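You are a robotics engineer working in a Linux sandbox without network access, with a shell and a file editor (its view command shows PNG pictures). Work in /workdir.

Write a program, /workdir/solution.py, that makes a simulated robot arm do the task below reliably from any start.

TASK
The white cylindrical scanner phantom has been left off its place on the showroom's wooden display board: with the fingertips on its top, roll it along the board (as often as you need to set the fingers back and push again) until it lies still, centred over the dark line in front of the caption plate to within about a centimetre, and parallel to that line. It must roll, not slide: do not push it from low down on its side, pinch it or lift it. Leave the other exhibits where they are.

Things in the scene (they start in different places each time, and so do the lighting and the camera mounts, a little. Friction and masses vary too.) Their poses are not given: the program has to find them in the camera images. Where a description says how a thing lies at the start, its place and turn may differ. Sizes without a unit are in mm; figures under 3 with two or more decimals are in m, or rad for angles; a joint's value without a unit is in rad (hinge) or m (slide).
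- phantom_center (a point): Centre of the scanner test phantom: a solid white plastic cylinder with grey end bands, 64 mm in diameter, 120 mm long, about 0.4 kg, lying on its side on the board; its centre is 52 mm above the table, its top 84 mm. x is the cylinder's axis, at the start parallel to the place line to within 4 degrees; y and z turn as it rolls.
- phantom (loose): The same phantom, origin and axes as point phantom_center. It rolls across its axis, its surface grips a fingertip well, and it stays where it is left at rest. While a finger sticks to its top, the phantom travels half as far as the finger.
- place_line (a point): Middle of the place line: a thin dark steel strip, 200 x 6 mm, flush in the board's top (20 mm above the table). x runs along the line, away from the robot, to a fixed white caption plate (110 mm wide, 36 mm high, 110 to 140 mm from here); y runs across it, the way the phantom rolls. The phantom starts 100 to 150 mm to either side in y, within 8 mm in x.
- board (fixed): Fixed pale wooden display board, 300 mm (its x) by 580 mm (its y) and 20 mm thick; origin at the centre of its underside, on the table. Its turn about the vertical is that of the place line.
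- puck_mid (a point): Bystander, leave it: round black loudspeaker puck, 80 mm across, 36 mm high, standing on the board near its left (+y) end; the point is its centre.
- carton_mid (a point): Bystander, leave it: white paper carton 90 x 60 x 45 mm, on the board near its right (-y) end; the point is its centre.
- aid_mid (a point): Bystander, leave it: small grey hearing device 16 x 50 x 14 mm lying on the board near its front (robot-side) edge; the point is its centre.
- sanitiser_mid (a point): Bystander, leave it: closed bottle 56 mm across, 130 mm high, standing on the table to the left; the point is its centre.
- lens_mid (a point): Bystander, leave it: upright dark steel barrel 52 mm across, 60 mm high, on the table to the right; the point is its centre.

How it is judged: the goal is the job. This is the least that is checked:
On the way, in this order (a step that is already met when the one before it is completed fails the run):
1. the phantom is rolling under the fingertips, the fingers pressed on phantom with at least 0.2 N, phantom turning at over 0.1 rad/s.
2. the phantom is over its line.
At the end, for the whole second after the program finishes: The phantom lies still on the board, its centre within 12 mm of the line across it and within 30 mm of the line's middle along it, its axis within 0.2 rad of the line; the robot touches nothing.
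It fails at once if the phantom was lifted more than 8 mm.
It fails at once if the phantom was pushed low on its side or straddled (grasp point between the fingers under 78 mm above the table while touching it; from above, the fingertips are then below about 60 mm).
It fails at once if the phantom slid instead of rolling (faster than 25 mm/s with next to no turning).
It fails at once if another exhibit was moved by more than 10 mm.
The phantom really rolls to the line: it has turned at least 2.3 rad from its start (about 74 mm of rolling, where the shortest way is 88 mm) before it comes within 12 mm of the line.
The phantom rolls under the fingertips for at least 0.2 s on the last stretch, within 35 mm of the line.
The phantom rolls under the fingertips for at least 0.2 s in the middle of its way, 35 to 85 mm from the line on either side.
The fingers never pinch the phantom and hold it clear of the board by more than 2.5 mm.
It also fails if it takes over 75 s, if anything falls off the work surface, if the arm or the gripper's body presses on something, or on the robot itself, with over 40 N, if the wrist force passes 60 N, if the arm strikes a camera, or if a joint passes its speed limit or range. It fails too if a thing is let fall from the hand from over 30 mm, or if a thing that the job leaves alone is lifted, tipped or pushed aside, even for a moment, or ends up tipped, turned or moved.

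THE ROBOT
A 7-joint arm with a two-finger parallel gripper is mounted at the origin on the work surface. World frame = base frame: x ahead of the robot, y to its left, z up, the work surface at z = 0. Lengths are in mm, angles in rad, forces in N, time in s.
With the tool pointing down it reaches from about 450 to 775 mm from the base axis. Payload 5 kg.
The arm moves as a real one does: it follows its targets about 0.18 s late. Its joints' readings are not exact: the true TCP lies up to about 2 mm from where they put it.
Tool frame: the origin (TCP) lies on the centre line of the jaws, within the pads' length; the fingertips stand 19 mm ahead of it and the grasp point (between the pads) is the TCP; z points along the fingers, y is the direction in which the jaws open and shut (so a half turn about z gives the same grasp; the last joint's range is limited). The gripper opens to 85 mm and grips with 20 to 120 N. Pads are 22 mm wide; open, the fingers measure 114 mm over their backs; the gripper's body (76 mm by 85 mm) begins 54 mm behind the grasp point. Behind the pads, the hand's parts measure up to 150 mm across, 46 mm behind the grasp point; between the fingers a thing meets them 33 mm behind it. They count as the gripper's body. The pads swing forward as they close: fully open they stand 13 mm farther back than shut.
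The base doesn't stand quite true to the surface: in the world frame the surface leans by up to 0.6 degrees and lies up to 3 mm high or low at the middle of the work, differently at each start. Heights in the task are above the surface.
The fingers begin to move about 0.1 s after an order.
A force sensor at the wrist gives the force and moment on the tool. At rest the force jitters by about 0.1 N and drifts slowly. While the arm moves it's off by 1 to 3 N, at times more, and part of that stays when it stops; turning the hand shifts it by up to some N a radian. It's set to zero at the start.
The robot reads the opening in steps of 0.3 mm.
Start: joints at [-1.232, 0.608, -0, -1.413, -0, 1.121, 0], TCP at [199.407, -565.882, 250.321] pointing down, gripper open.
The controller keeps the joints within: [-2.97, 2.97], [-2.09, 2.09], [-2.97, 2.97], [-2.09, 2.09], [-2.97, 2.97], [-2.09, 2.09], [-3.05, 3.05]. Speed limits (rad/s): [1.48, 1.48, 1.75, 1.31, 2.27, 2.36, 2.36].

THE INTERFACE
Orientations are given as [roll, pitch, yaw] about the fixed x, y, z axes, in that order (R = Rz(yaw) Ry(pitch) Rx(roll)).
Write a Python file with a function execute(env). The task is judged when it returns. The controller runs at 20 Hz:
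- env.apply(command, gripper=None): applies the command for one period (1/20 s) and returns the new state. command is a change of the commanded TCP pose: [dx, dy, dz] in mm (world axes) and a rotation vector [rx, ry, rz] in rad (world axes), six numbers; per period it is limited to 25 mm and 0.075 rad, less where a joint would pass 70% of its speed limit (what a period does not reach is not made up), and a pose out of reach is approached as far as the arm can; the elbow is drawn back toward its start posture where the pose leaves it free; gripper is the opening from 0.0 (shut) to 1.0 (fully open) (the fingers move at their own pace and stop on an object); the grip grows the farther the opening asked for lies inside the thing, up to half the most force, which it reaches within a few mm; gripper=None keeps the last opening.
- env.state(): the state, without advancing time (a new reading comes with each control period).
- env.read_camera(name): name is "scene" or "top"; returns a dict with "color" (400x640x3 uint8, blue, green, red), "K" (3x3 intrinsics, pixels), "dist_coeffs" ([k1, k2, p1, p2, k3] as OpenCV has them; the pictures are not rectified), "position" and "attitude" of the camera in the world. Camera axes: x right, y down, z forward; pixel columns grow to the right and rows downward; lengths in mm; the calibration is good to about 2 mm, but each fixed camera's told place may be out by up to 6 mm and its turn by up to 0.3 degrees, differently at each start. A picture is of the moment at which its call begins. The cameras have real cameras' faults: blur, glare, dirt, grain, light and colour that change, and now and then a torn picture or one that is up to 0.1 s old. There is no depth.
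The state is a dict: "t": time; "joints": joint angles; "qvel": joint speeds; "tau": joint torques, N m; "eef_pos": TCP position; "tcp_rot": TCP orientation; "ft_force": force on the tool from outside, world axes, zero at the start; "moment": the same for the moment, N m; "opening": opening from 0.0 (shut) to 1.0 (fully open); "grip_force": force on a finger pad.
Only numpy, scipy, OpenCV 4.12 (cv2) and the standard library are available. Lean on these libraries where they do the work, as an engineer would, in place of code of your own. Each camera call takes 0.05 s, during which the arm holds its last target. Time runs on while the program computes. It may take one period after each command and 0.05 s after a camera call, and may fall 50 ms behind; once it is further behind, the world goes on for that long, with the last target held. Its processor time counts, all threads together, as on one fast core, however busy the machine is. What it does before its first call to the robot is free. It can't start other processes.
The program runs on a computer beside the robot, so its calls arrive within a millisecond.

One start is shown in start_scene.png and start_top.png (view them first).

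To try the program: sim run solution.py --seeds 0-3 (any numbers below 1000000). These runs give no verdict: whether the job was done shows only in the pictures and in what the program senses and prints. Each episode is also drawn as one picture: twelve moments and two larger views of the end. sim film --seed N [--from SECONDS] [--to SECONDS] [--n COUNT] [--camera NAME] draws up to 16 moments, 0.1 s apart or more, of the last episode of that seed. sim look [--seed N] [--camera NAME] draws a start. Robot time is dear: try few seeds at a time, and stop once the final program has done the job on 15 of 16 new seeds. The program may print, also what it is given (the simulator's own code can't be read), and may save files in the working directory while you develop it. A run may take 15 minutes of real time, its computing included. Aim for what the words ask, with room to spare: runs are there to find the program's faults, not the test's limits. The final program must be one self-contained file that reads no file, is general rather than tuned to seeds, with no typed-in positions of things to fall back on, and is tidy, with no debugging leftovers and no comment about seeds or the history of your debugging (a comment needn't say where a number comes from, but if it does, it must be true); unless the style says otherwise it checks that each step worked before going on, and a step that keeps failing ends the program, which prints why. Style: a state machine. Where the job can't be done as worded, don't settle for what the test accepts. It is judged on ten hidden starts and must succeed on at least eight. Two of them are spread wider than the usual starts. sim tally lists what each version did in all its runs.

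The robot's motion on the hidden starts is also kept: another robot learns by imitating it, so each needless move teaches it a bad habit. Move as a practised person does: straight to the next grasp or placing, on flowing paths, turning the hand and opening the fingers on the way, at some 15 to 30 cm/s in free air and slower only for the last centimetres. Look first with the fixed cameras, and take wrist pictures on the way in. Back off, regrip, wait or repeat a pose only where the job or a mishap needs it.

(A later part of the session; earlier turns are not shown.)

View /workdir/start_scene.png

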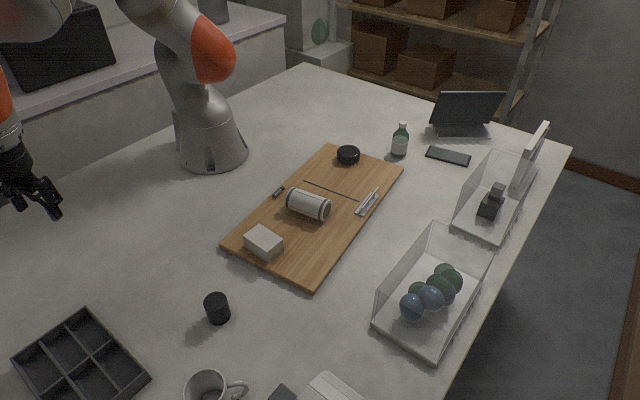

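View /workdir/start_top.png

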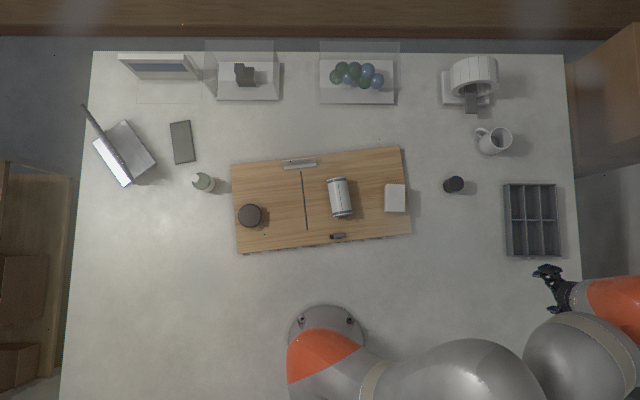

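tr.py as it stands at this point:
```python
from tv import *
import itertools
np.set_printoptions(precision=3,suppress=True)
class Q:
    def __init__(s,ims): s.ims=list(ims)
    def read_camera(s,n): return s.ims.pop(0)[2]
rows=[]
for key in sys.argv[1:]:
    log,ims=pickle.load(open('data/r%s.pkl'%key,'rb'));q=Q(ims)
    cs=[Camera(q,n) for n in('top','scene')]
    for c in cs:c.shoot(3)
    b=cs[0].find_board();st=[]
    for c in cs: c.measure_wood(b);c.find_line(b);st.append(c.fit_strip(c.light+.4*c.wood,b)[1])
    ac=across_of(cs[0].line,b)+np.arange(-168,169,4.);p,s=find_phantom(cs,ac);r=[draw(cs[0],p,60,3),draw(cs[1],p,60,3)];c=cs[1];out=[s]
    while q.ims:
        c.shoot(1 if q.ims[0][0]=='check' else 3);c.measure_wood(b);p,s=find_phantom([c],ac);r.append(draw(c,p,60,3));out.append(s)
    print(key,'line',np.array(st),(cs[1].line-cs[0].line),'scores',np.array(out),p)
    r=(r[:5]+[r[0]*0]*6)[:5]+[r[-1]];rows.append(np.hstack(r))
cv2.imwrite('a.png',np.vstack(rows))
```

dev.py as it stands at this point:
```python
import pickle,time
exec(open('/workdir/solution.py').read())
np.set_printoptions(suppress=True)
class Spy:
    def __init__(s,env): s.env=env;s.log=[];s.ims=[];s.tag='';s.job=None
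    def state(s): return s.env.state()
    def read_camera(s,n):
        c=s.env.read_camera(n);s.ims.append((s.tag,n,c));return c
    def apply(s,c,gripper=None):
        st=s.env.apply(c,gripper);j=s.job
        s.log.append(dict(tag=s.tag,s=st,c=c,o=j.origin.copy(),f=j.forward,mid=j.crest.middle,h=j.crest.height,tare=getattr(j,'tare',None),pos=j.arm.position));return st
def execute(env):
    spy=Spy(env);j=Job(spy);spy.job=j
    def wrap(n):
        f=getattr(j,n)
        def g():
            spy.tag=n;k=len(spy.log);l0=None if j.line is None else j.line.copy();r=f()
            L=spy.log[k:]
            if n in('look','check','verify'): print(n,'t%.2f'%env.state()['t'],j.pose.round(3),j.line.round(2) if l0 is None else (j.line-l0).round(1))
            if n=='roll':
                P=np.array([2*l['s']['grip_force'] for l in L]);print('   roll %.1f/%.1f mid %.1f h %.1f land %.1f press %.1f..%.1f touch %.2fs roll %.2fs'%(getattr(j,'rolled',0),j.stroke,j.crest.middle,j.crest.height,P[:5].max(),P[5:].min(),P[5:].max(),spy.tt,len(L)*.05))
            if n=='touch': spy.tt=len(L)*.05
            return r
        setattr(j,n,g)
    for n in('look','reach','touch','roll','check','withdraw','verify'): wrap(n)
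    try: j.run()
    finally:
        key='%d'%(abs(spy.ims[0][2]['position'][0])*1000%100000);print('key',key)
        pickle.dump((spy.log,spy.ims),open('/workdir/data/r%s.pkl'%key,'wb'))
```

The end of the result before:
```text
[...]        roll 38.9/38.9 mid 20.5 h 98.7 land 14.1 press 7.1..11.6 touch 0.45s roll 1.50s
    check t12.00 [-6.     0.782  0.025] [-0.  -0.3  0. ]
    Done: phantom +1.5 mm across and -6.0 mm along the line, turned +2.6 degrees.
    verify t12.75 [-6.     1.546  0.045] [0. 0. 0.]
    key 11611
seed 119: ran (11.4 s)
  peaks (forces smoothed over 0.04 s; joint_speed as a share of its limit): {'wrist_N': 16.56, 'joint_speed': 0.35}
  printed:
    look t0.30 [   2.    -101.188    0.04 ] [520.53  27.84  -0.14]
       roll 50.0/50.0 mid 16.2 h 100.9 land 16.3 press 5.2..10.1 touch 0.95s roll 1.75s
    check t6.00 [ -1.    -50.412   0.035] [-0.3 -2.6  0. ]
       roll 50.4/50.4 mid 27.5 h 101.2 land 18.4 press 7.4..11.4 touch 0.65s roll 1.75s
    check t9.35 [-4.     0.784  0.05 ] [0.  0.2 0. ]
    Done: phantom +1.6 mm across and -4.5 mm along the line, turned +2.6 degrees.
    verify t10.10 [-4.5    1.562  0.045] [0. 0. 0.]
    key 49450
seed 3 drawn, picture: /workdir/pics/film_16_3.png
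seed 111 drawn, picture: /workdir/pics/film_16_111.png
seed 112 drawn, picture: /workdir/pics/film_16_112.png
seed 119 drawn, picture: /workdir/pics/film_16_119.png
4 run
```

```bash
cd /workdir; python3 - <<'E'
s=open('dev.py').read()
s=s.replace("            L=spy.log[k:]\n","""            L=spy.log[k:]
            cnt[n]+=1
            if n=='look': j.line[1]+=BIAS
            if n=='reach' and cnt[n]==OVER: j.stroke+=11
            if n=='reach' and cnt[n]==MISS: j.lowest=200
""").replace("    def wrap(n):","    cnt=Counter()\n    def wrap(n):")
open('inj1.py','w').write("BIAS,OVER,MISS=9,3,0\n"+s);open('inj2.py','w').write("BIAS,OVER,MISS=-10,0,2\n"+s)
E
sim run inj1.py --seeds 2; sim run inj2.py --seeds 3; python3 tr.py 54771 11611 49450; sed -n '1,50p;205,420p' solution.py
```

View /workdir/a.png

```text
seed 2: ran (16.4 s)
  peaks (forces smoothed over 0.04 s; joint_speed as a share of its limit): {'wrist_N': 1.71, 'joint_speed': 0.33}
  printed:
    look t0.30 [  3.5   127.748  -0.045] [540.13 -44.09  -0.16]
    Trying again: the fingertips did not find the phantom's top.
    Trying again: the phantom is not over the line.
    verify t6.25 [  2.5   128.248  -0.05 ] [0. 0. 0.]
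    Trying again: the fingertips did not find the phantom's top.
    Trying again: the phantom is not over the line.
    verify t9.25 [  2.5   128.248  -0.045] [0. 0. 0.]
    Trying again: the fingertips did not find the phantom's top.
    Trying again: the phantom is not over the line.
    verify t12.25 [  2.5   128.248  -0.05 ] [0. 0. 0.]
    Stopped: the fingertips did not find the phantom's top.
    key 24129
seed 2 drawn, picture: /workdir/pics/film_17_2.png
1 run
seed 3: ran (16.6 s)
  peaks (forces smoothed over 0.04 s; joint_speed as a share of its limit): {'wrist_N': 27.84, 'joint_speed': 0.36}
  printed:
    look t0.30 [ -2.5   131.145   0.02 ] [492.82 -54.12   0.03]
       roll 38.1/43.7 mid -11.5 h 99.9 land 33.4 press 7.3..13.1 touch 0.90s roll 1.45s
    check t6.30 [-4.    94.536 -0.01 ] [-0.7 14.1  0. ]
    Trying again: the fingertips did not find the phantom's top.
    Trying again: the phantom is not over the line.
    verify t7.75 [-4.    94.145  0.   ] [0. 0. 0.]
       roll 47.1/47.1 mid 21.8 h 99.8 land 16.0 press 7.3..11.8 touch 1.15s roll 1.70s
    check t11.45 [-3.    44.046  0.055] [-0.1  2.2  0. ]
       roll 44.1/44.1 mid 24.1 h 99.6 land 14.9 press 9.8..15.0 touch 0.55s roll 1.65s
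    check t14.55 [-2.     0.417  0.03 ] [ 0.1 -1.5  0. ]
    Done: phantom +0.9 mm across and -2.0 mm along the line, turned +1.1 degrees.
    verify t15.30 [-2.     0.895  0.02 ] [0. 0. 0.]
    key 27158
seed 3 drawn, picture: /workdir/pics/film_18_3.png
1 run
54771 line [0.555 0.508] [-6.768  8.987  0.006] scores [0.531 0.489 0.515 0.479 0.508] [-5.     1.39   0.025]
11611 line [0.542 0.487] [  6.777 -14.411   0.004] scores [0.465 0.345 0.384 0.374 0.413] [-6.     1.546  0.045]
49450 line [0.565 0.491] [-3.913 -8.98  -0.004] scores [0.435 0.381 0.376 0.42 ] [-4.5    1.562  0.045]
"""Roll the scanner phantom onto its place line with the fingertips.

Both fixed cameras measure the phantom relative to the line. The shut fingertips then roll it
there in a few equal strokes over its top, keeping a light press by touch; the scene camera
checks each stroke. Units: mm, rad, N, s.
"""
from collections import Counter, deque

import cv2
import numpy as np
from scipy.interpolate import BPoly
from scipy.ndimage import map_coordinates
from scipy.spatial.transform import Rotation

cv2.setNumThreads(1)

RADIUS, LENGTH = 32.0, 120.0            # phantom
BOARD_TOP, BOARD_SIZE = 20.0, (300.0, 580.0)
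LINE_LENGTH = 200.0
RUNWAY = 168.0                          # half the board's free length between the exhibits at its ends
MIN_CONTRAST = 0.15                     # faintest strip taken for the line
MIN_SCORE = 0.15                        # weakest silhouette match taken for the phantom

DT = 0.05
UP = np.array([0.0, 0.0, 1.0])
LEAD = 1.5                              # periods of the arm's lag that the commands cancel
TIP_AHEAD = 19.0
TIP_HALF_FLAT, TIP_ROUNDING = 6.2, 6.8  # the fingertips' effective profile, fitted to measured strokes
WRIST_TO_TIP = 225.0                    # effective lever, from the same fit
ROLLING_LEVER = 2.0                     # the rolling resistance's share of moment per press
PAD_STIFFNESS, TOTAL_STIFFNESS = 60.0, 28.0     # N/mm: without and with the arm's own give
MIN_REACH = 445.0                       # nearer the base, press on the phantom's far half

FREE_SPEED, FREE_ACCELERATION = 280.0, 500.0
STROKE_SPEED, STROKE_ACCELERATION = 85.0, 160.0
TOUCH_SPEED = 11.0
SIDE_GIVE = 0.02                        # mm per period and newton along the phantom's axis
CONTACT, PRESS, MAX_FORCE = 0.5, 10.0, 40.0
MAX_STROKE = 60.0                       # phantom travel; keeps the tips within a centimetre of its top
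FIRST_RUN_UP = 20.0                     # travel before the crest while only the cameras tell its place
HOP = 16.0                              # shapes the arc on which the fingers are set back
CLEAR_HEIGHT = 150.0
AIM, TOLERANCE = 6.0, 8.0               # across the line: for the strokes, for the last look
RETRIES, TIME_LIMIT = 3, 65.0


class Failure(Exception):
    """A step did not work; the text says why."""


    def phantom_score(self, poses, reach=1.2):
        """How well each pose has wood just outside its silhouette and none just inside."""
        points, normals = self.outline(poses)
        outside, inside = (sample(self.wood, *np.moveaxis(points + d * normals, -1, 0)) for d in (reach, -reach))
        return np.tanh(outside - inside).mean(1)


def find_phantom(cameras, across):
    """Phantom pose (along, across, turn) relative to the line, and its score, from candidates across."""
    def score(poses, reach=1.2):
        return np.mean([camera.phantom_score(poses, reach) for camera in cameras], axis=0)

    trials = grid([-12.0, 0.0, 12.0], across, [0.0])
    return climb(score, trials[np.argmax(score(trials, 3.0))], (4, 2, 0.04), 4)


# ---------------------------------------------------------------- arm

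def ramp(speed, remaining, top, acceleration, final=0.0):
    """Next period's speed on a move that is to slow to `final` over the remaining way."""
    braking = np.sqrt(final ** 2 + 2 * acceleration * max(remaining, 0) + (acceleration * DT / 2) ** 2)
    return min(speed + acceleration * DT, top, max(braking - acceleration * DT / 2, final))


class Arm:
    """The downward-pointing hand, fingers shut, led along a path one period at a time."""

    def __init__(self, env):
        self.env = env
        self.state = env.state()
        self.position = np.array(self.state["eef_pos"], float)
        self.command = self.position.copy()
        self.yaw = self.state["tcp_rot"][2]

    def step(self, position, yaw=None):
        """Go on to a path point. The command runs ahead of it to cancel part of the arm's lag."""
        yaw = self.yaw if yaw is None else yaw
        command = position + LEAD * (position - self.position)
        self.state = self.env.apply([*(command - self.command), 0, 0, yaw - self.yaw], gripper=0.0)
        self.position, self.command, self.yaw = position, command, yaw

    def glide(self, goal, yaw, rise, fall, final=0.0):
        """One flowing move round the base that leaves upward by `rise` and arrives downward by `fall`."""
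        start, end = (np.array([np.hypot(x, y), np.arctan2(y, x), z]) for x, y, z in (self.position, goal))
        t = np.linspace(0, 1, 200)
        reach, bearing, z = BPoly(np.array([start, start + rise * UP, end + fall * UP, end])[:, None], [0, 1])(t).T
        path = np.column_stack([reach * np.cos(bearing), reach * np.sin(bearing), z])
        way = np.r_[0, np.cumsum(np.linalg.norm(np.diff(path, axis=0), axis=1))]
        yaws = self.yaw + (yaw - self.yaw) * t * t * (3 - 2 * t)
        done = speed = 0.0
        while done < way[-1]:
            speed = ramp(speed, way[-1] - done, FREE_SPEED, FREE_ACCELERATION, final)
            done += max(speed * DT, 0.05)
            *position, heading = (np.interp(done, way, values) for values in (*path.T, yaws))
            self.step(np.array(position), heading)

    @property
    def press(self):
        """Force on the two fingertips together."""
        return 2 * self.state["grip_force"]

    def wrench(self):
        return np.array([self.state["ft_force"], self.state["moment"]], float)


# ---------------------------------------------------------------- rolling

# A stroke, tabulated over the phantom's travel from where it lies centred under the fingertips.
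# The tips' leading edge climbs to the crest, their flat ends cross it, the trailing edge goes down.
TRAVEL = np.linspace(-55, 55, 441)
ON_FLAT = np.clip(TRAVEL, -TIP_HALF_FLAT, TIP_HALF_FLAT)
EDGE_RADIUS = RADIUS + TIP_ROUNDING
EDGE_ANGLE = (TRAVEL - ON_FLAT) / EDGE_RADIUS
ADVANCE = TRAVEL + ON_FLAT + EDGE_RADIUS * np.sin(EDGE_ANGLE)               # of the hand
DIP = EDGE_RADIUS * (1 - np.cos(EDGE_ANGLE))                                # of the tips below the crest
LEVER = WRIST_TO_TIP * np.tan(EDGE_ANGLE / 2) - ON_FLAT - ROLLING_LEVER     # wrist moment per press


class Crest:
    """Estimate, by touch, of where along a stroke the hand is centred over the phantom (`middle`)
    and of the TCP height at which the tips just touch it there (`height`)."""

    def __init__(self, middle, doubt):
        self.middle, self.height = middle, None
        self.candidates = middle + np.arange(-36, 36, 0.25)
        self.cost = ((self.candidates - middle) / doubt) ** 2
        self.heights = []

    def feel(self, advance, surface, lever):
        """Add a contact: the hand's advance, the height of zero press, the moment per press."""
        offsets = advance - self.candidates
        self.heights.append(surface + np.interp(offsets, ADVANCE, DIP))
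        if lever is not None:
            self.cost += 2 * np.log1p(((lever - np.interp(offsets, ADVANCE, LEVER)) / 6) ** 2)
        best = np.argmin(self.cost + len(self.heights) * np.var(self.heights, axis=0) / 0.15 ** 2)
        self.middle = self.candidates[best]
        self.height = np.mean(self.heights[-2:], axis=0)[best]

    def travel(self, advance):
        return np.interp(advance - self.middle, ADVANCE, TRAVEL)

    def advance(self, travel):
        return self.middle + np.interp(travel, TRAVEL, ADVANCE)

    def surface(self, advance):
        return self.height - np.interp(advance - self.middle, ADVANCE, DIP)


# ---------------------------------------------------------------- the job

class Job:
    """State machine; each state is a method that returns the next one.

    look -> reach -> touch -> roll -> check -> withdraw -> verify
              ^-------------------------'
    """

    def __init__(self, env):
        self.arm = Arm(env)
        self.top, self.scene = Camera(env, "top"), Camera(env, "scene")
        self.pose = None            # phantom relative to the line: along, across, turn
        self.line = None            # the line in the arm's own coordinates: x, y, yaw
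        self.crest_height = None    # TCP height with the tips on the crest, once felt
        self.mishaps = Counter()

    def run(self):
        state = self.look
        try:
            while state is not None:
                if self.arm.state["t"] > TIME_LIMIT:
                    raise Failure("out of time")
                state = state()
        except Failure as failure:
            if self.arm.position[2] < CLEAR_HEIGHT:
                self.lift()
            print(f"Stopped: {failure}.")

    def retry(self, reason, state):
        """Go on with `state`, unless this has gone wrong too often."""
        self.mishaps[reason] += 1
        if self.mishaps[reason] > RETRIES:
            raise Failure(reason)
        print(f"Trying again: {reason}.")
        return state

    def lift(self):
        self.arm.glide(np.array([*self.arm.position[:2], CLEAR_HEIGHT]), self.arm.yaw, 0, 0)

    def look(self):
        """Find board, line and phantom with both cameras while the arm is out of their way."""
        cameras = self.top, self.scene
        try:
            for camera in cameras:
                camera.shoot(3)
            self.board = self.top.find_board()
            for camera in cameras:
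                camera.measure_wood(self.board)
                camera.find_line(self.board)
        except Failure as failure:
            return self.retry(str(failure), self.look)
        if abs(across_of(self.top.line, self.scene.line)) > 35:
            return self.retry("the cameras disagree about the line", self.look)
        self.runway = across_of(self.top.line, self.board) + np.arange(-RUNWAY, RUNWAY + 1, 4.0)
        self.pose, score = find_phantom(cameras, self.runway)
        if score < MIN_SCORE:
            return self.retry("the phantom is not to be seen", self.look)
        self.line = (self.top.line + self.scene.line) / 2
        return self.reach

    def reach(self):
        """Plan the next stroke and bring the fingertips to just above its start."""
        along, across, turn = self.pose
        felt = self.crest_height is not None
        yaw = self.line[2] + turn
        axis = np.array([np.cos(yaw), np.sin(yaw), 0])
        self.forward = np.sign(across) * np.cross(axis, UP)
        distance = abs(across) / np.cos(turn)
        longest_run_up = MAX_STROKE / 2 if felt else FIRST_RUN_UP
        strokes = np.ceil((distance + MAX_STROKE / 2 - longest_run_up + (0 if felt else 3)) / MAX_STROKE)
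        self.stroke = min(distance / strokes, longest_run_up + MAX_STROKE / 2)
        run_up = min(self.stroke / 2, longest_run_up)
        self.origin = np.array([*place(self.line, along, across), 0])
        self.origin += axis * np.clip(MIN_REACH - self.origin @ axis, 0, LENGTH / 4)
        self.crest = Crest(run_up, 3.0 if felt else 10.0)
        start = self.crest.advance(-run_up)
        dip = np.interp(start, ADVANCE, DIP)
        if felt:
            height, self.lowest = self.crest_height - dip + 1.5, self.crest_height - dip - 6
        else:
            nominal = BOARD_TOP + 2 * RADIUS + TIP_AHEAD
            height, self.lowest = nominal - dip / 2 + 5.5, nominal - dip - 12
        goal = self.origin + start * self.forward + height * UP
        rise = max(self.crest_height + HOP - self.arm.position[2], 0) if felt else 0
        self.arm.glide(goal, yaw - np.pi / 2, rise, HOP + dip if felt else 60, TOUCH_SPEED)
        return self.touch

    def touch(self):
        """Lower the fingertips until they feel the phantom."""
        arm = self.arm
        free = deque([arm.wrench()], maxlen=4)
        while arm.press < CONTACT:
            free.append(arm.wrench())
            if arm.position[2] < self.lowest or free[-1][0, 2] - free[0][0, 2] > PRESS:
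                self.crest_height = None
                return self.retry("the fingertips did not find the phantom's top", self.withdraw)
            arm.step(arm.position - TOUCH_SPEED * DT * UP)
        self.tare = np.median(free, axis=0)
        return self.roll

    def roll(self):
        """Carry the phantom forward by one stroke, following its top with a steady press."""
        arm, crest = self.arm, self.crest
        start = advance = (arm.position - self.origin) @ self.forward
        sideways = np.cross(self.forward, UP)
        speed, periods, untouched = 0.0, 0, 0
        while True:
```

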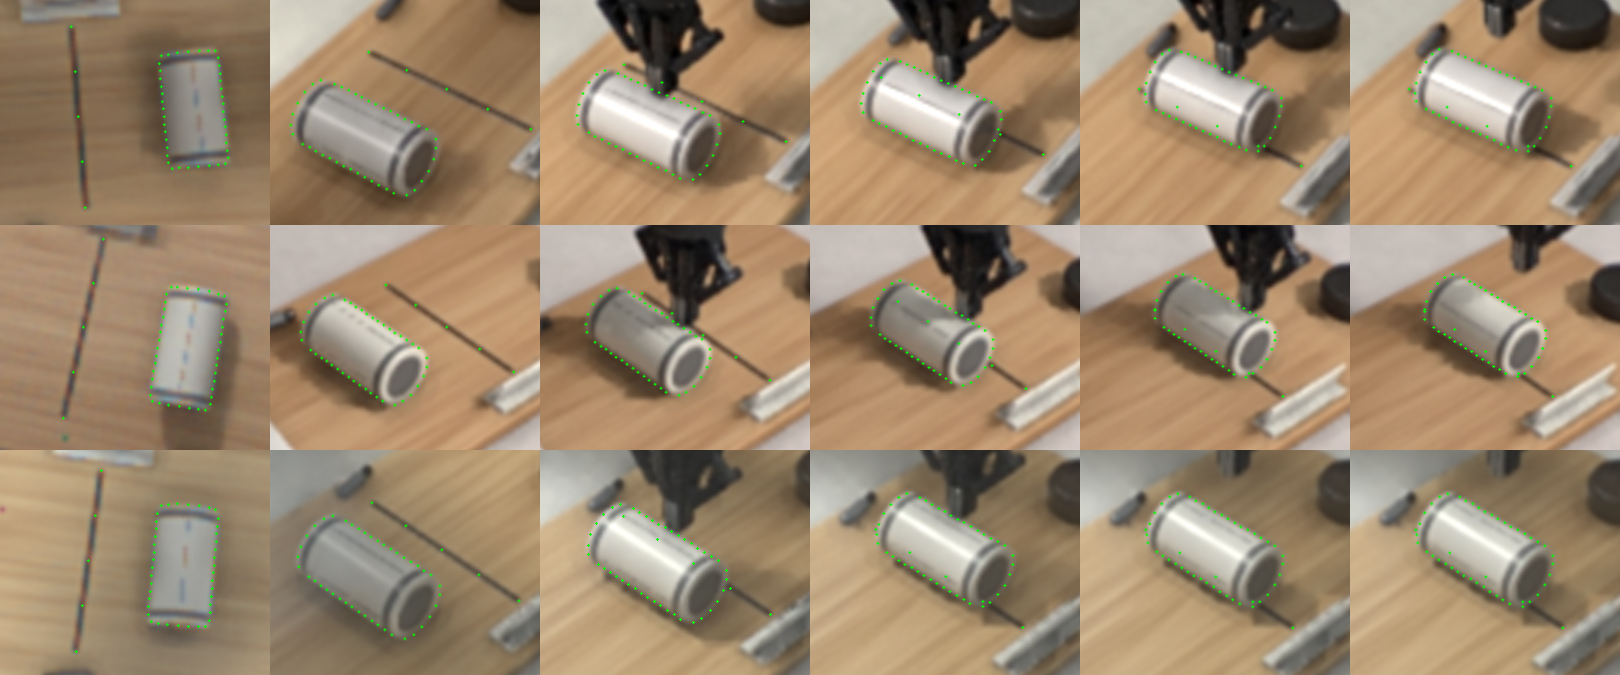

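```bash
cd /workdir; python3 - <<'E'
s=open('solution.py').read()
def R(a,b):
    global s
    assert a in s,a
    s=s.replace(a,b)
R("FIRST_RUN_UP = 20.0 ","FIRST_RUN_UP = 18.0 ")
i=s.index("        distance = abs(across) / np.cos(turn)");j=s.index("        self.origin = np.array([*place")
s=s[:i]+'''        self.stroke, run_up = plan_stroke(abs(across) / np.cos(turn), MAX_STROKE / 2 if felt else self.first_run_up)
'''+s[j:]
R('''class Crest:''','''def plan_stroke(distance, longest_run_up):
    """The phantom's travel in the next of the fewest even strokes, and the part of it before the crest."""
    longest = longest_run_up + MAX_STROKE / 2
    strokes = 1 + np.ceil((distance - longest) / (MAX_STROKE - 3)) if distance > longest else 1
    stroke = min(distance / strokes, longest)
    return stroke, min(stroke / 2, longest_run_up)


class Crest:''')
R('''        self.mishaps = Counter()
''','''        self.first_run_up = FIRST_RUN_UP
        self.mishaps = Counter()
''')
R('''                self.crest_height = None
                return''','''                self.crest_height = None
                self.first_run_up /= 3      # aim nearer the crest next time
                return''')
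R("nominal - dip - 12","nominal - dip - 14")
R('''        outside, inside = (sample(self.wood, *np.moveaxis(points + d * normals, -1, 0)) for d in (reach, -reach))
''','''        outside, inside = (sample(self.wood, *np.moveaxis(points + offset * normals, -1, 0))
                           for offset in (reach, -reach))
''')
R('''        reach, bearing, z = BPoly(np.array([start, start + rise * UP, end + fall * UP, end])[:, None], [0, 1])(t).T
''','''        controls = np.array([start, start + rise * UP, end + fall * UP, end])
        reach, bearing, z = BPoly(controls[:, None], [0, 1])(t).T
''')
R('''        self.stroke, run_up = plan_stroke(abs(across) / np.cos(turn), MAX_STROKE / 2 if felt else self.first_run_up)
''','''        self.stroke, run_up = plan_stroke(abs(across) / np.cos(turn),
                                          MAX_STROKE / 2 if felt else self.first_run_up)
''')
open('solution.py','w').write(s)
E
sed -i 's/BIAS,OVER,MISS=9,3,0/BIAS,OVER,MISS=12,4,0/' inj1.py; sim run inj1.py --seeds 2
```

```text
seed 2: ran (20.25 s)
  peaks (forces smoothed over 0.04 s; joint_speed as a share of its limit): {'wrist_N': 17.36, 'joint_speed': 0.33}
  printed:
    look t0.30 [  3.5   127.748  -0.045] [540.13 -41.09  -0.16]
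    Trying again: the fingertips did not find the phantom's top.
    Trying again: the phantom is not over the line.
    verify t6.50 [  2.5   128.248  -0.05 ] [0. 0. 0.]
       roll 36.0/36.0 mid 40.2 h 101.6 land 8.3 press 5.7..9.0 touch 1.05s roll 1.45s
    check t9.85 [ 1.    90.973 -0.025] [ -3.3 -15.2   0. ]
       roll 45.5/45.5 mid 23.5 h 101.4 land 10.4 press 7.2..11.0 touch 0.55s roll 1.65s
    check t12.90 [-0.5   44.457 -0.055] [0.1 0.7 0. ]
       roll 55.5/55.5 mid 25.0 h 101.0 land 14.0 press 4.7..10.0 touch 0.60s roll 1.90s
    check t16.30 [ -2.    -12.586  -0.045] [0.  0.2 0. ]
       roll 12.6/12.6 mid 3.0 h 100.9 land 21.0 press 8.2..8.7 touch 0.25s roll 0.85s
    check t18.20 [-2.5    0.023 -0.035] [-0.3 -1.6  0. ]
    Done: phantom +0.2 mm across and -2.5 mm along the line, turned -2.0 degrees.
    verify t18.95 [-2.5    0.248 -0.035] [0. 0. 0.]
    key 24129
seed 2 drawn, picture: /workdir/pics/film_19_2.png
1 run
```

```bash
cd /workdir; sim run solution.py --seeds 5000-5007
```

```text
seed 5000: ran (13.85 s, 0.05 s of it while the program computed)
  peaks (forces smoothed over 0.04 s; joint_speed as a share of its limit): {'wrist_N': 16.46, 'joint_speed': 0.38}
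  printed:
    Done: phantom +2.0 mm across and +4.5 mm along the line, turned -2.9 degrees.
seed 5001: ran (14.05 s, 0.05 s of it while the program computed)
  peaks (forces smoothed over 0.04 s; joint_speed as a share of its limit): {'wrist_N': 11.06, 'joint_speed': 0.32}
  printed:
    Done: phantom -1.2 mm across and +6.0 mm along the line, turned -0.6 degrees.
seed 5002: ran (12.8 s)
  peaks (forces smoothed over 0.04 s; joint_speed as a share of its limit): {'wrist_N': 15.52, 'joint_speed': 0.33}
  printed:
    Done: phantom +0.8 mm across and -0.5 mm along the line, turned +1.4 degrees.
seed 5003: ran (14.5 s)
  peaks (forces smoothed over 0.04 s; joint_speed as a share of its limit): {'wrist_N': 12.56, 'joint_speed': 0.34}
  printed:
    Done: phantom -0.6 mm across and -3.5 mm along the line, turned -0.3 degrees.
seed 5004: ran (14.25 s)
  peaks (forces smoothed over 0.04 s; joint_speed as a share of its limit): {'wrist_N': 15.19, 'joint_speed': 0.35}
  printed:
    Done: phantom -0.5 mm across and +2.0 mm along the line, turned -2.6 degrees.
seed 5005: ran (13.75 s)
  peaks (forces smoothed over 0.04 s; joint_speed as a share of its limit): {'wrist_N': 18.52, 'joint_speed': 0.34}
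  printed:
    Done: phantom -0.3 mm across and +7.5 mm along the line, turned +2.0 degrees.
seed 5006: ran (15.3 s)
  peaks (forces smoothed over 0.04 s; joint_speed as a share of its limit): {'wrist_N': 14.05, 'joint_speed': 0.34}
  printed:
    Done: phantom -0.4 mm across and -8.5 mm along the line, turned -3.4 degrees.
seed 5007: ran (11.25 s)
  peaks (forces smoothed over 0.04 s; joint_speed as a share of its limit): {'wrist_N': 17.25, 'joint_speed': 0.36}
  printed:
    Done: phantom +1.5 mm across and +0.5 mm along the line, turned +0.9 degrees.
seed 5000 drawn, picture: /workdir/pics/film_27_5000.png
seed 5001 drawn, picture: /workdir/pics/film_27_5001.png
seed 5002 drawn, picture: /workdir/pics/film_27_5002.png
seed 5003 drawn, picture: /workdir/pics/film_27_5003.png
seed 5004 drawn, picture: /workdir/pics/film_27_5004.png
seed 5005 drawn, picture: /workdir/pics/film_27_5005.png
seed 5006 drawn, picture: /workdir/pics/film_27_5006.png
seed 5007 drawn, picture: /workdir/pics/film_27_5007.png
8 run
```

```bash
cd /workdir; sim run solution.py --seeds 5008-5015 | grep -v drawn; sim tally | tail -3; sim film --seed 5006 --from 7.5 --to 11.5 --n 16; python3 -c "
import cv2,glob,numpy as np
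T=[cv2.imread(glob.glob('pics/film_*_%d.png'%s)[0]) for s in range(5000,5016)]
T=[cv2.resize(t[790:1030,770:1070],None,fx=1.4,fy=1.4,interpolation=2) for t in T]
cv2.imwrite('a.png',np.vstack([np.hstack(T[i:i+4]) for i in range(0,16,4)]))"; ls -t pics | head -2
```

View /workdir/a.png

```text
seed 5008: ran (13.0 s, 0.05 s of it while the program computed)
  peaks (forces smoothed over 0.04 s; joint_speed as a share of its limit): {'wrist_N': 12.21, 'joint_speed': 0.34}
  printed:
    Done: phantom +0.3 mm across and -5.0 mm along the line, turned -1.7 degrees.
seed 5009: ran (13.37 s, 0.07 s of it while the program computed)
  peaks (forces smoothed over 0.04 s; joint_speed as a share of its limit): {'wrist_N': 12.7, 'joint_speed': 0.31}
  printed:
    Done: phantom +0.6 mm across and +8.5 mm along the line, turned -1.7 degrees.
seed 5010: ran (14.0 s)
  peaks (forces smoothed over 0.04 s; joint_speed as a share of its limit): {'wrist_N': 11.64, 'joint_speed': 0.33}
  printed:
    Done: phantom +0.4 mm across and -0.5 mm along the line, turned +1.1 degrees.
seed 5011: ran (13.45 s)
  peaks (forces smoothed over 0.04 s; joint_speed as a share of its limit): {'wrist_N': 13.6, 'joint_speed': 0.32}
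  printed:
    Done: phantom -1.1 mm across and +8.0 mm along the line, turned +2.0 degrees.
seed 5012: ran (14.35 s)
  peaks (forces smoothed over 0.04 s; joint_speed as a share of its limit): {'wrist_N': 18.57, 'joint_speed': 0.35}
  printed:
    Done: phantom +0.8 mm across and +12.5 mm along the line, turned -2.9 degrees.
seed 5013: ran (13.1 s)
  peaks (forces smoothed over 0.04 s; joint_speed as a share of its limit): {'wrist_N': 10.99, 'joint_speed': 0.31}
  printed:
    Done: phantom +1.8 mm across and -2.0 mm along the line, turned +3.2 degrees.
seed 5014: ran (13.95 s)
  peaks (forces smoothed over 0.04 s; joint_speed as a share of its limit): {'wrist_N': 10.73, 'joint_speed': 0.31}
  printed:
    Done: phantom +1.0 mm across and +0.5 mm along the line, turned +3.7 degrees.
seed 5015: ran (14.8 s)
  peaks (forces smoothed over 0.04 s; joint_speed as a share of its limit): {'wrist_N': 13.72, 'joint_speed': 0.33}
  printed:
    Done: phantom +0.1 mm across and -4.0 mm along the line, turned -0.9 degrees.
8 run
version 7, inj2.py: 1 runs, on seeds 3; peak wrist force 28 N, highest fall 0 mm, largest shift of a thing to be left alone 0 mm
version 8, inj1.py: 1 runs, on seeds 2; peak wrist force 17 N, highest fall 0 mm, largest shift of a thing to be left alone 0 mm
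version 9, solution.py as it stands: 16 runs, on seeds 5000-5015; peak wrist force 19 N, highest fall 0 mm, largest shift of a thing to be left alone 0 mm
picture: /workdir/pics/part_0_5006.png
part_0_5006.png
film_35_5015.png
```

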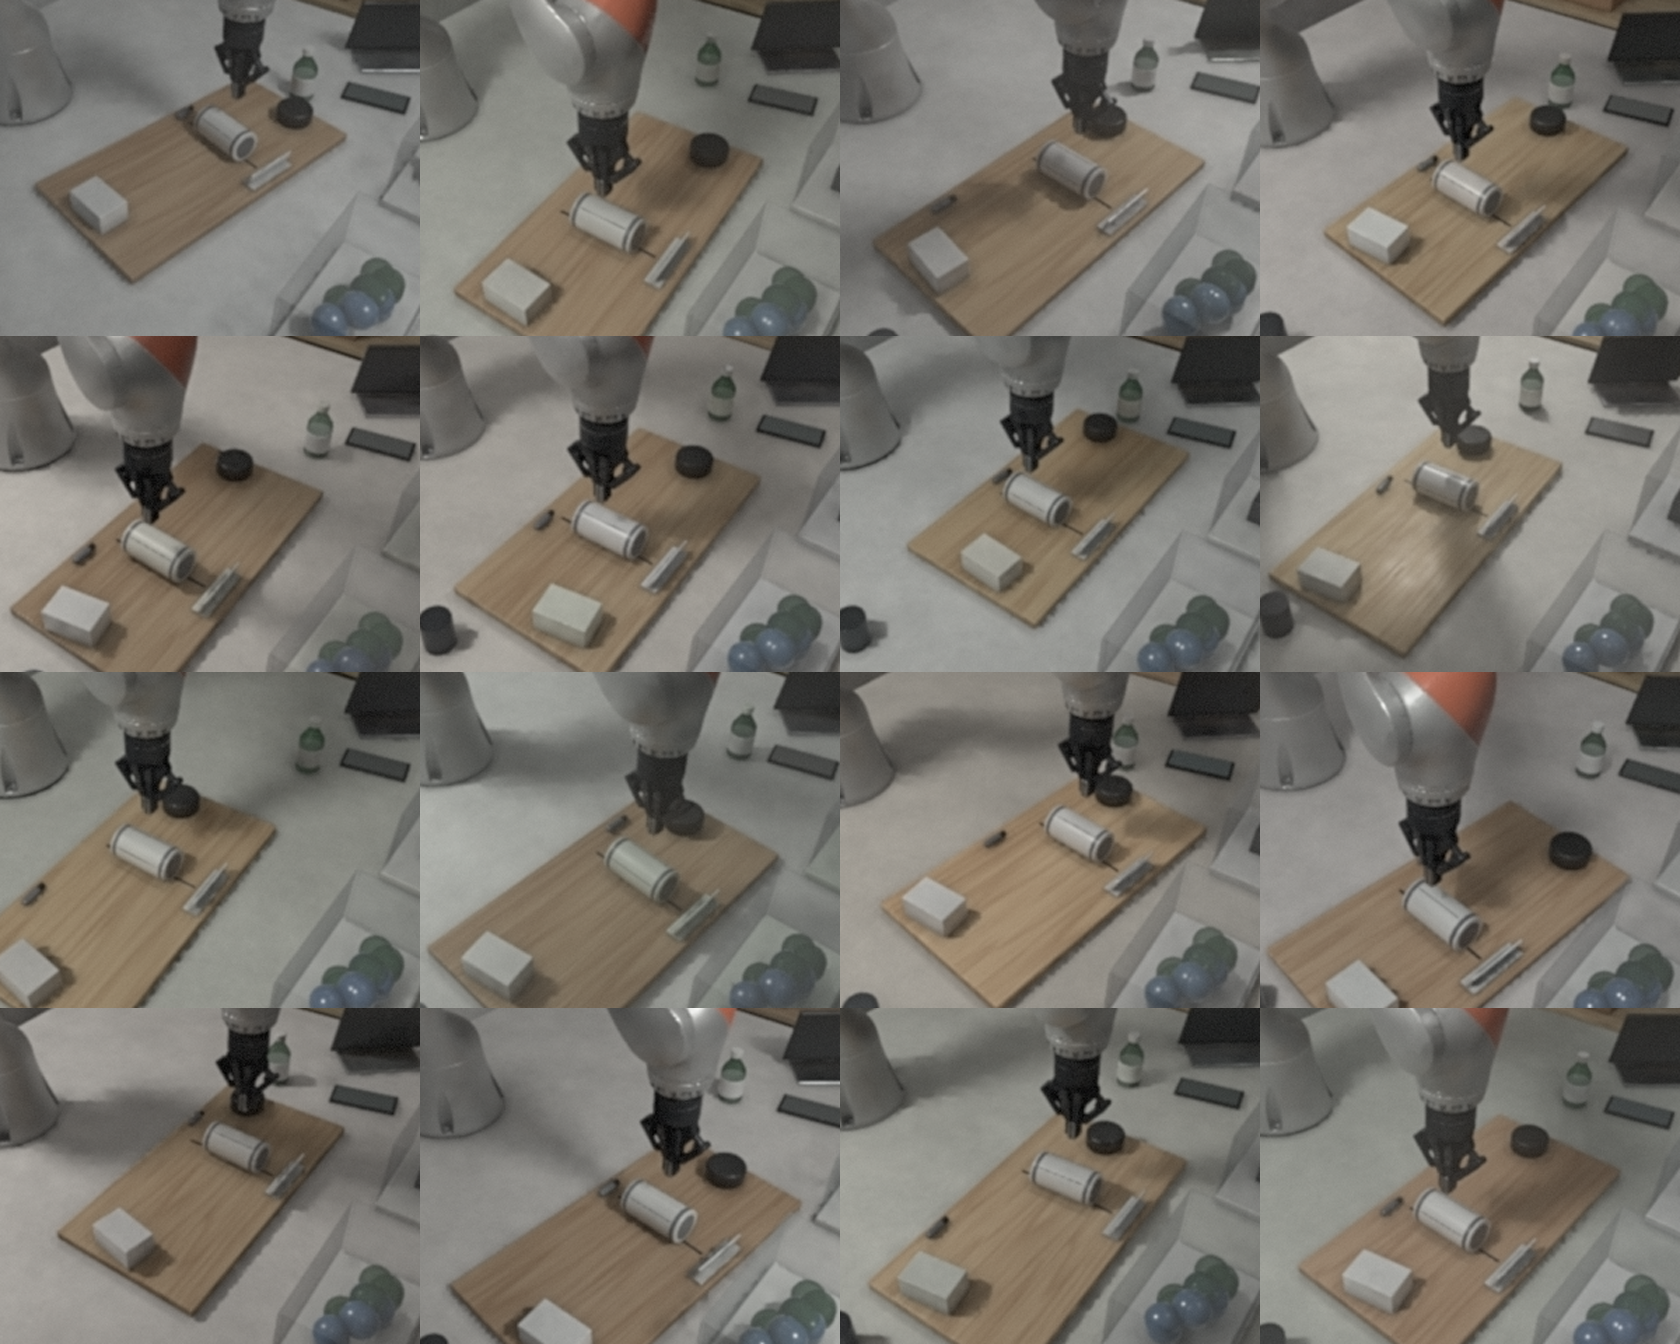

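View /workdir/pics/part_0_5006.png

```bash
cd /workdir; rm -rf cap.py viz.py tv.py tw.py exp1.py p1.py pl.py fit.py tr.py ts.py dev.py inj?.py a.png b.png data __pycache__; grep -nE "open\(|pickle|seed|print" solution.py; wc -l solution.py; ls
```

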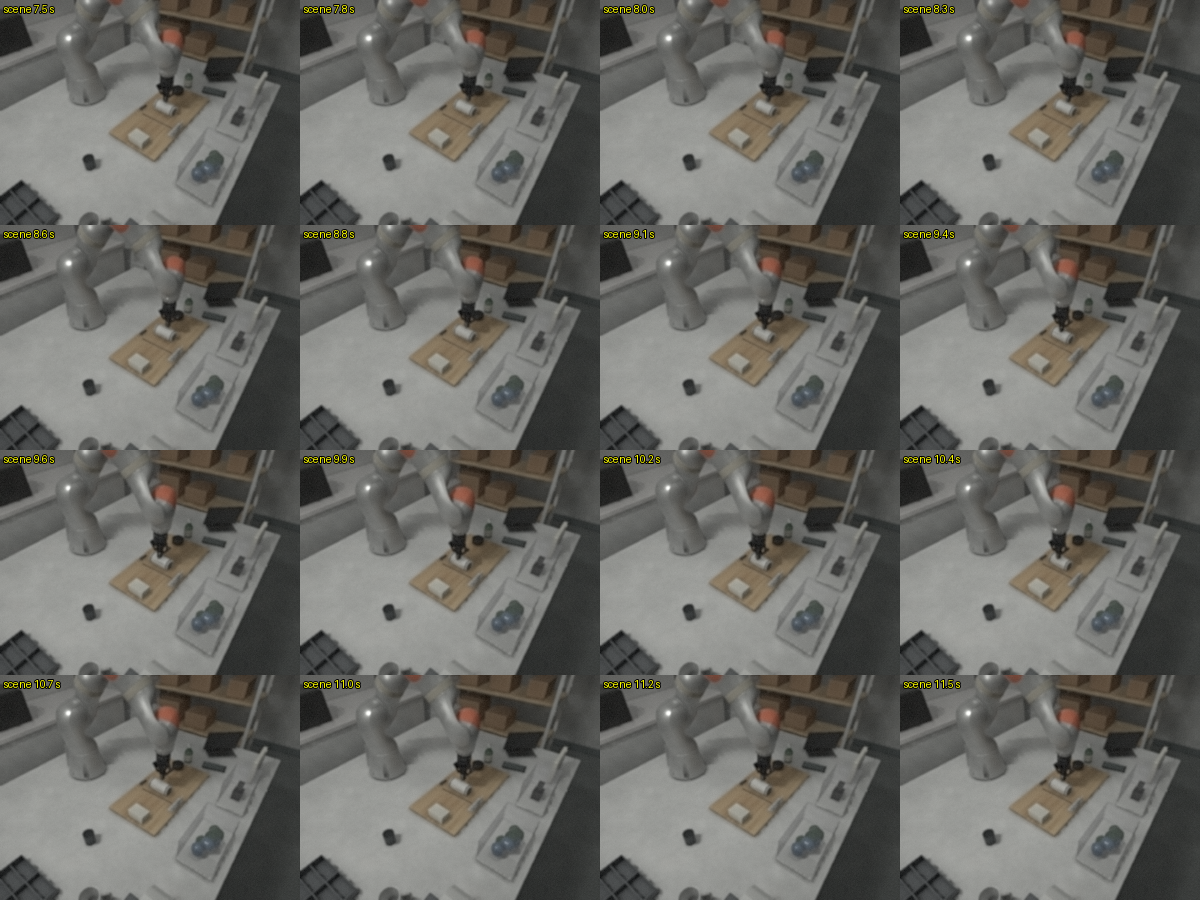

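```text
351:            print(f"Stopped: {failure}.")
358:        print(f"Trying again: {reason}.")
483:        print(f"Done: phantom {across:+.1f} mm across and {along:+.1f} mm along the line, "
498 solution.py
pics
solution.py
start_scene.png
start_top.png
```

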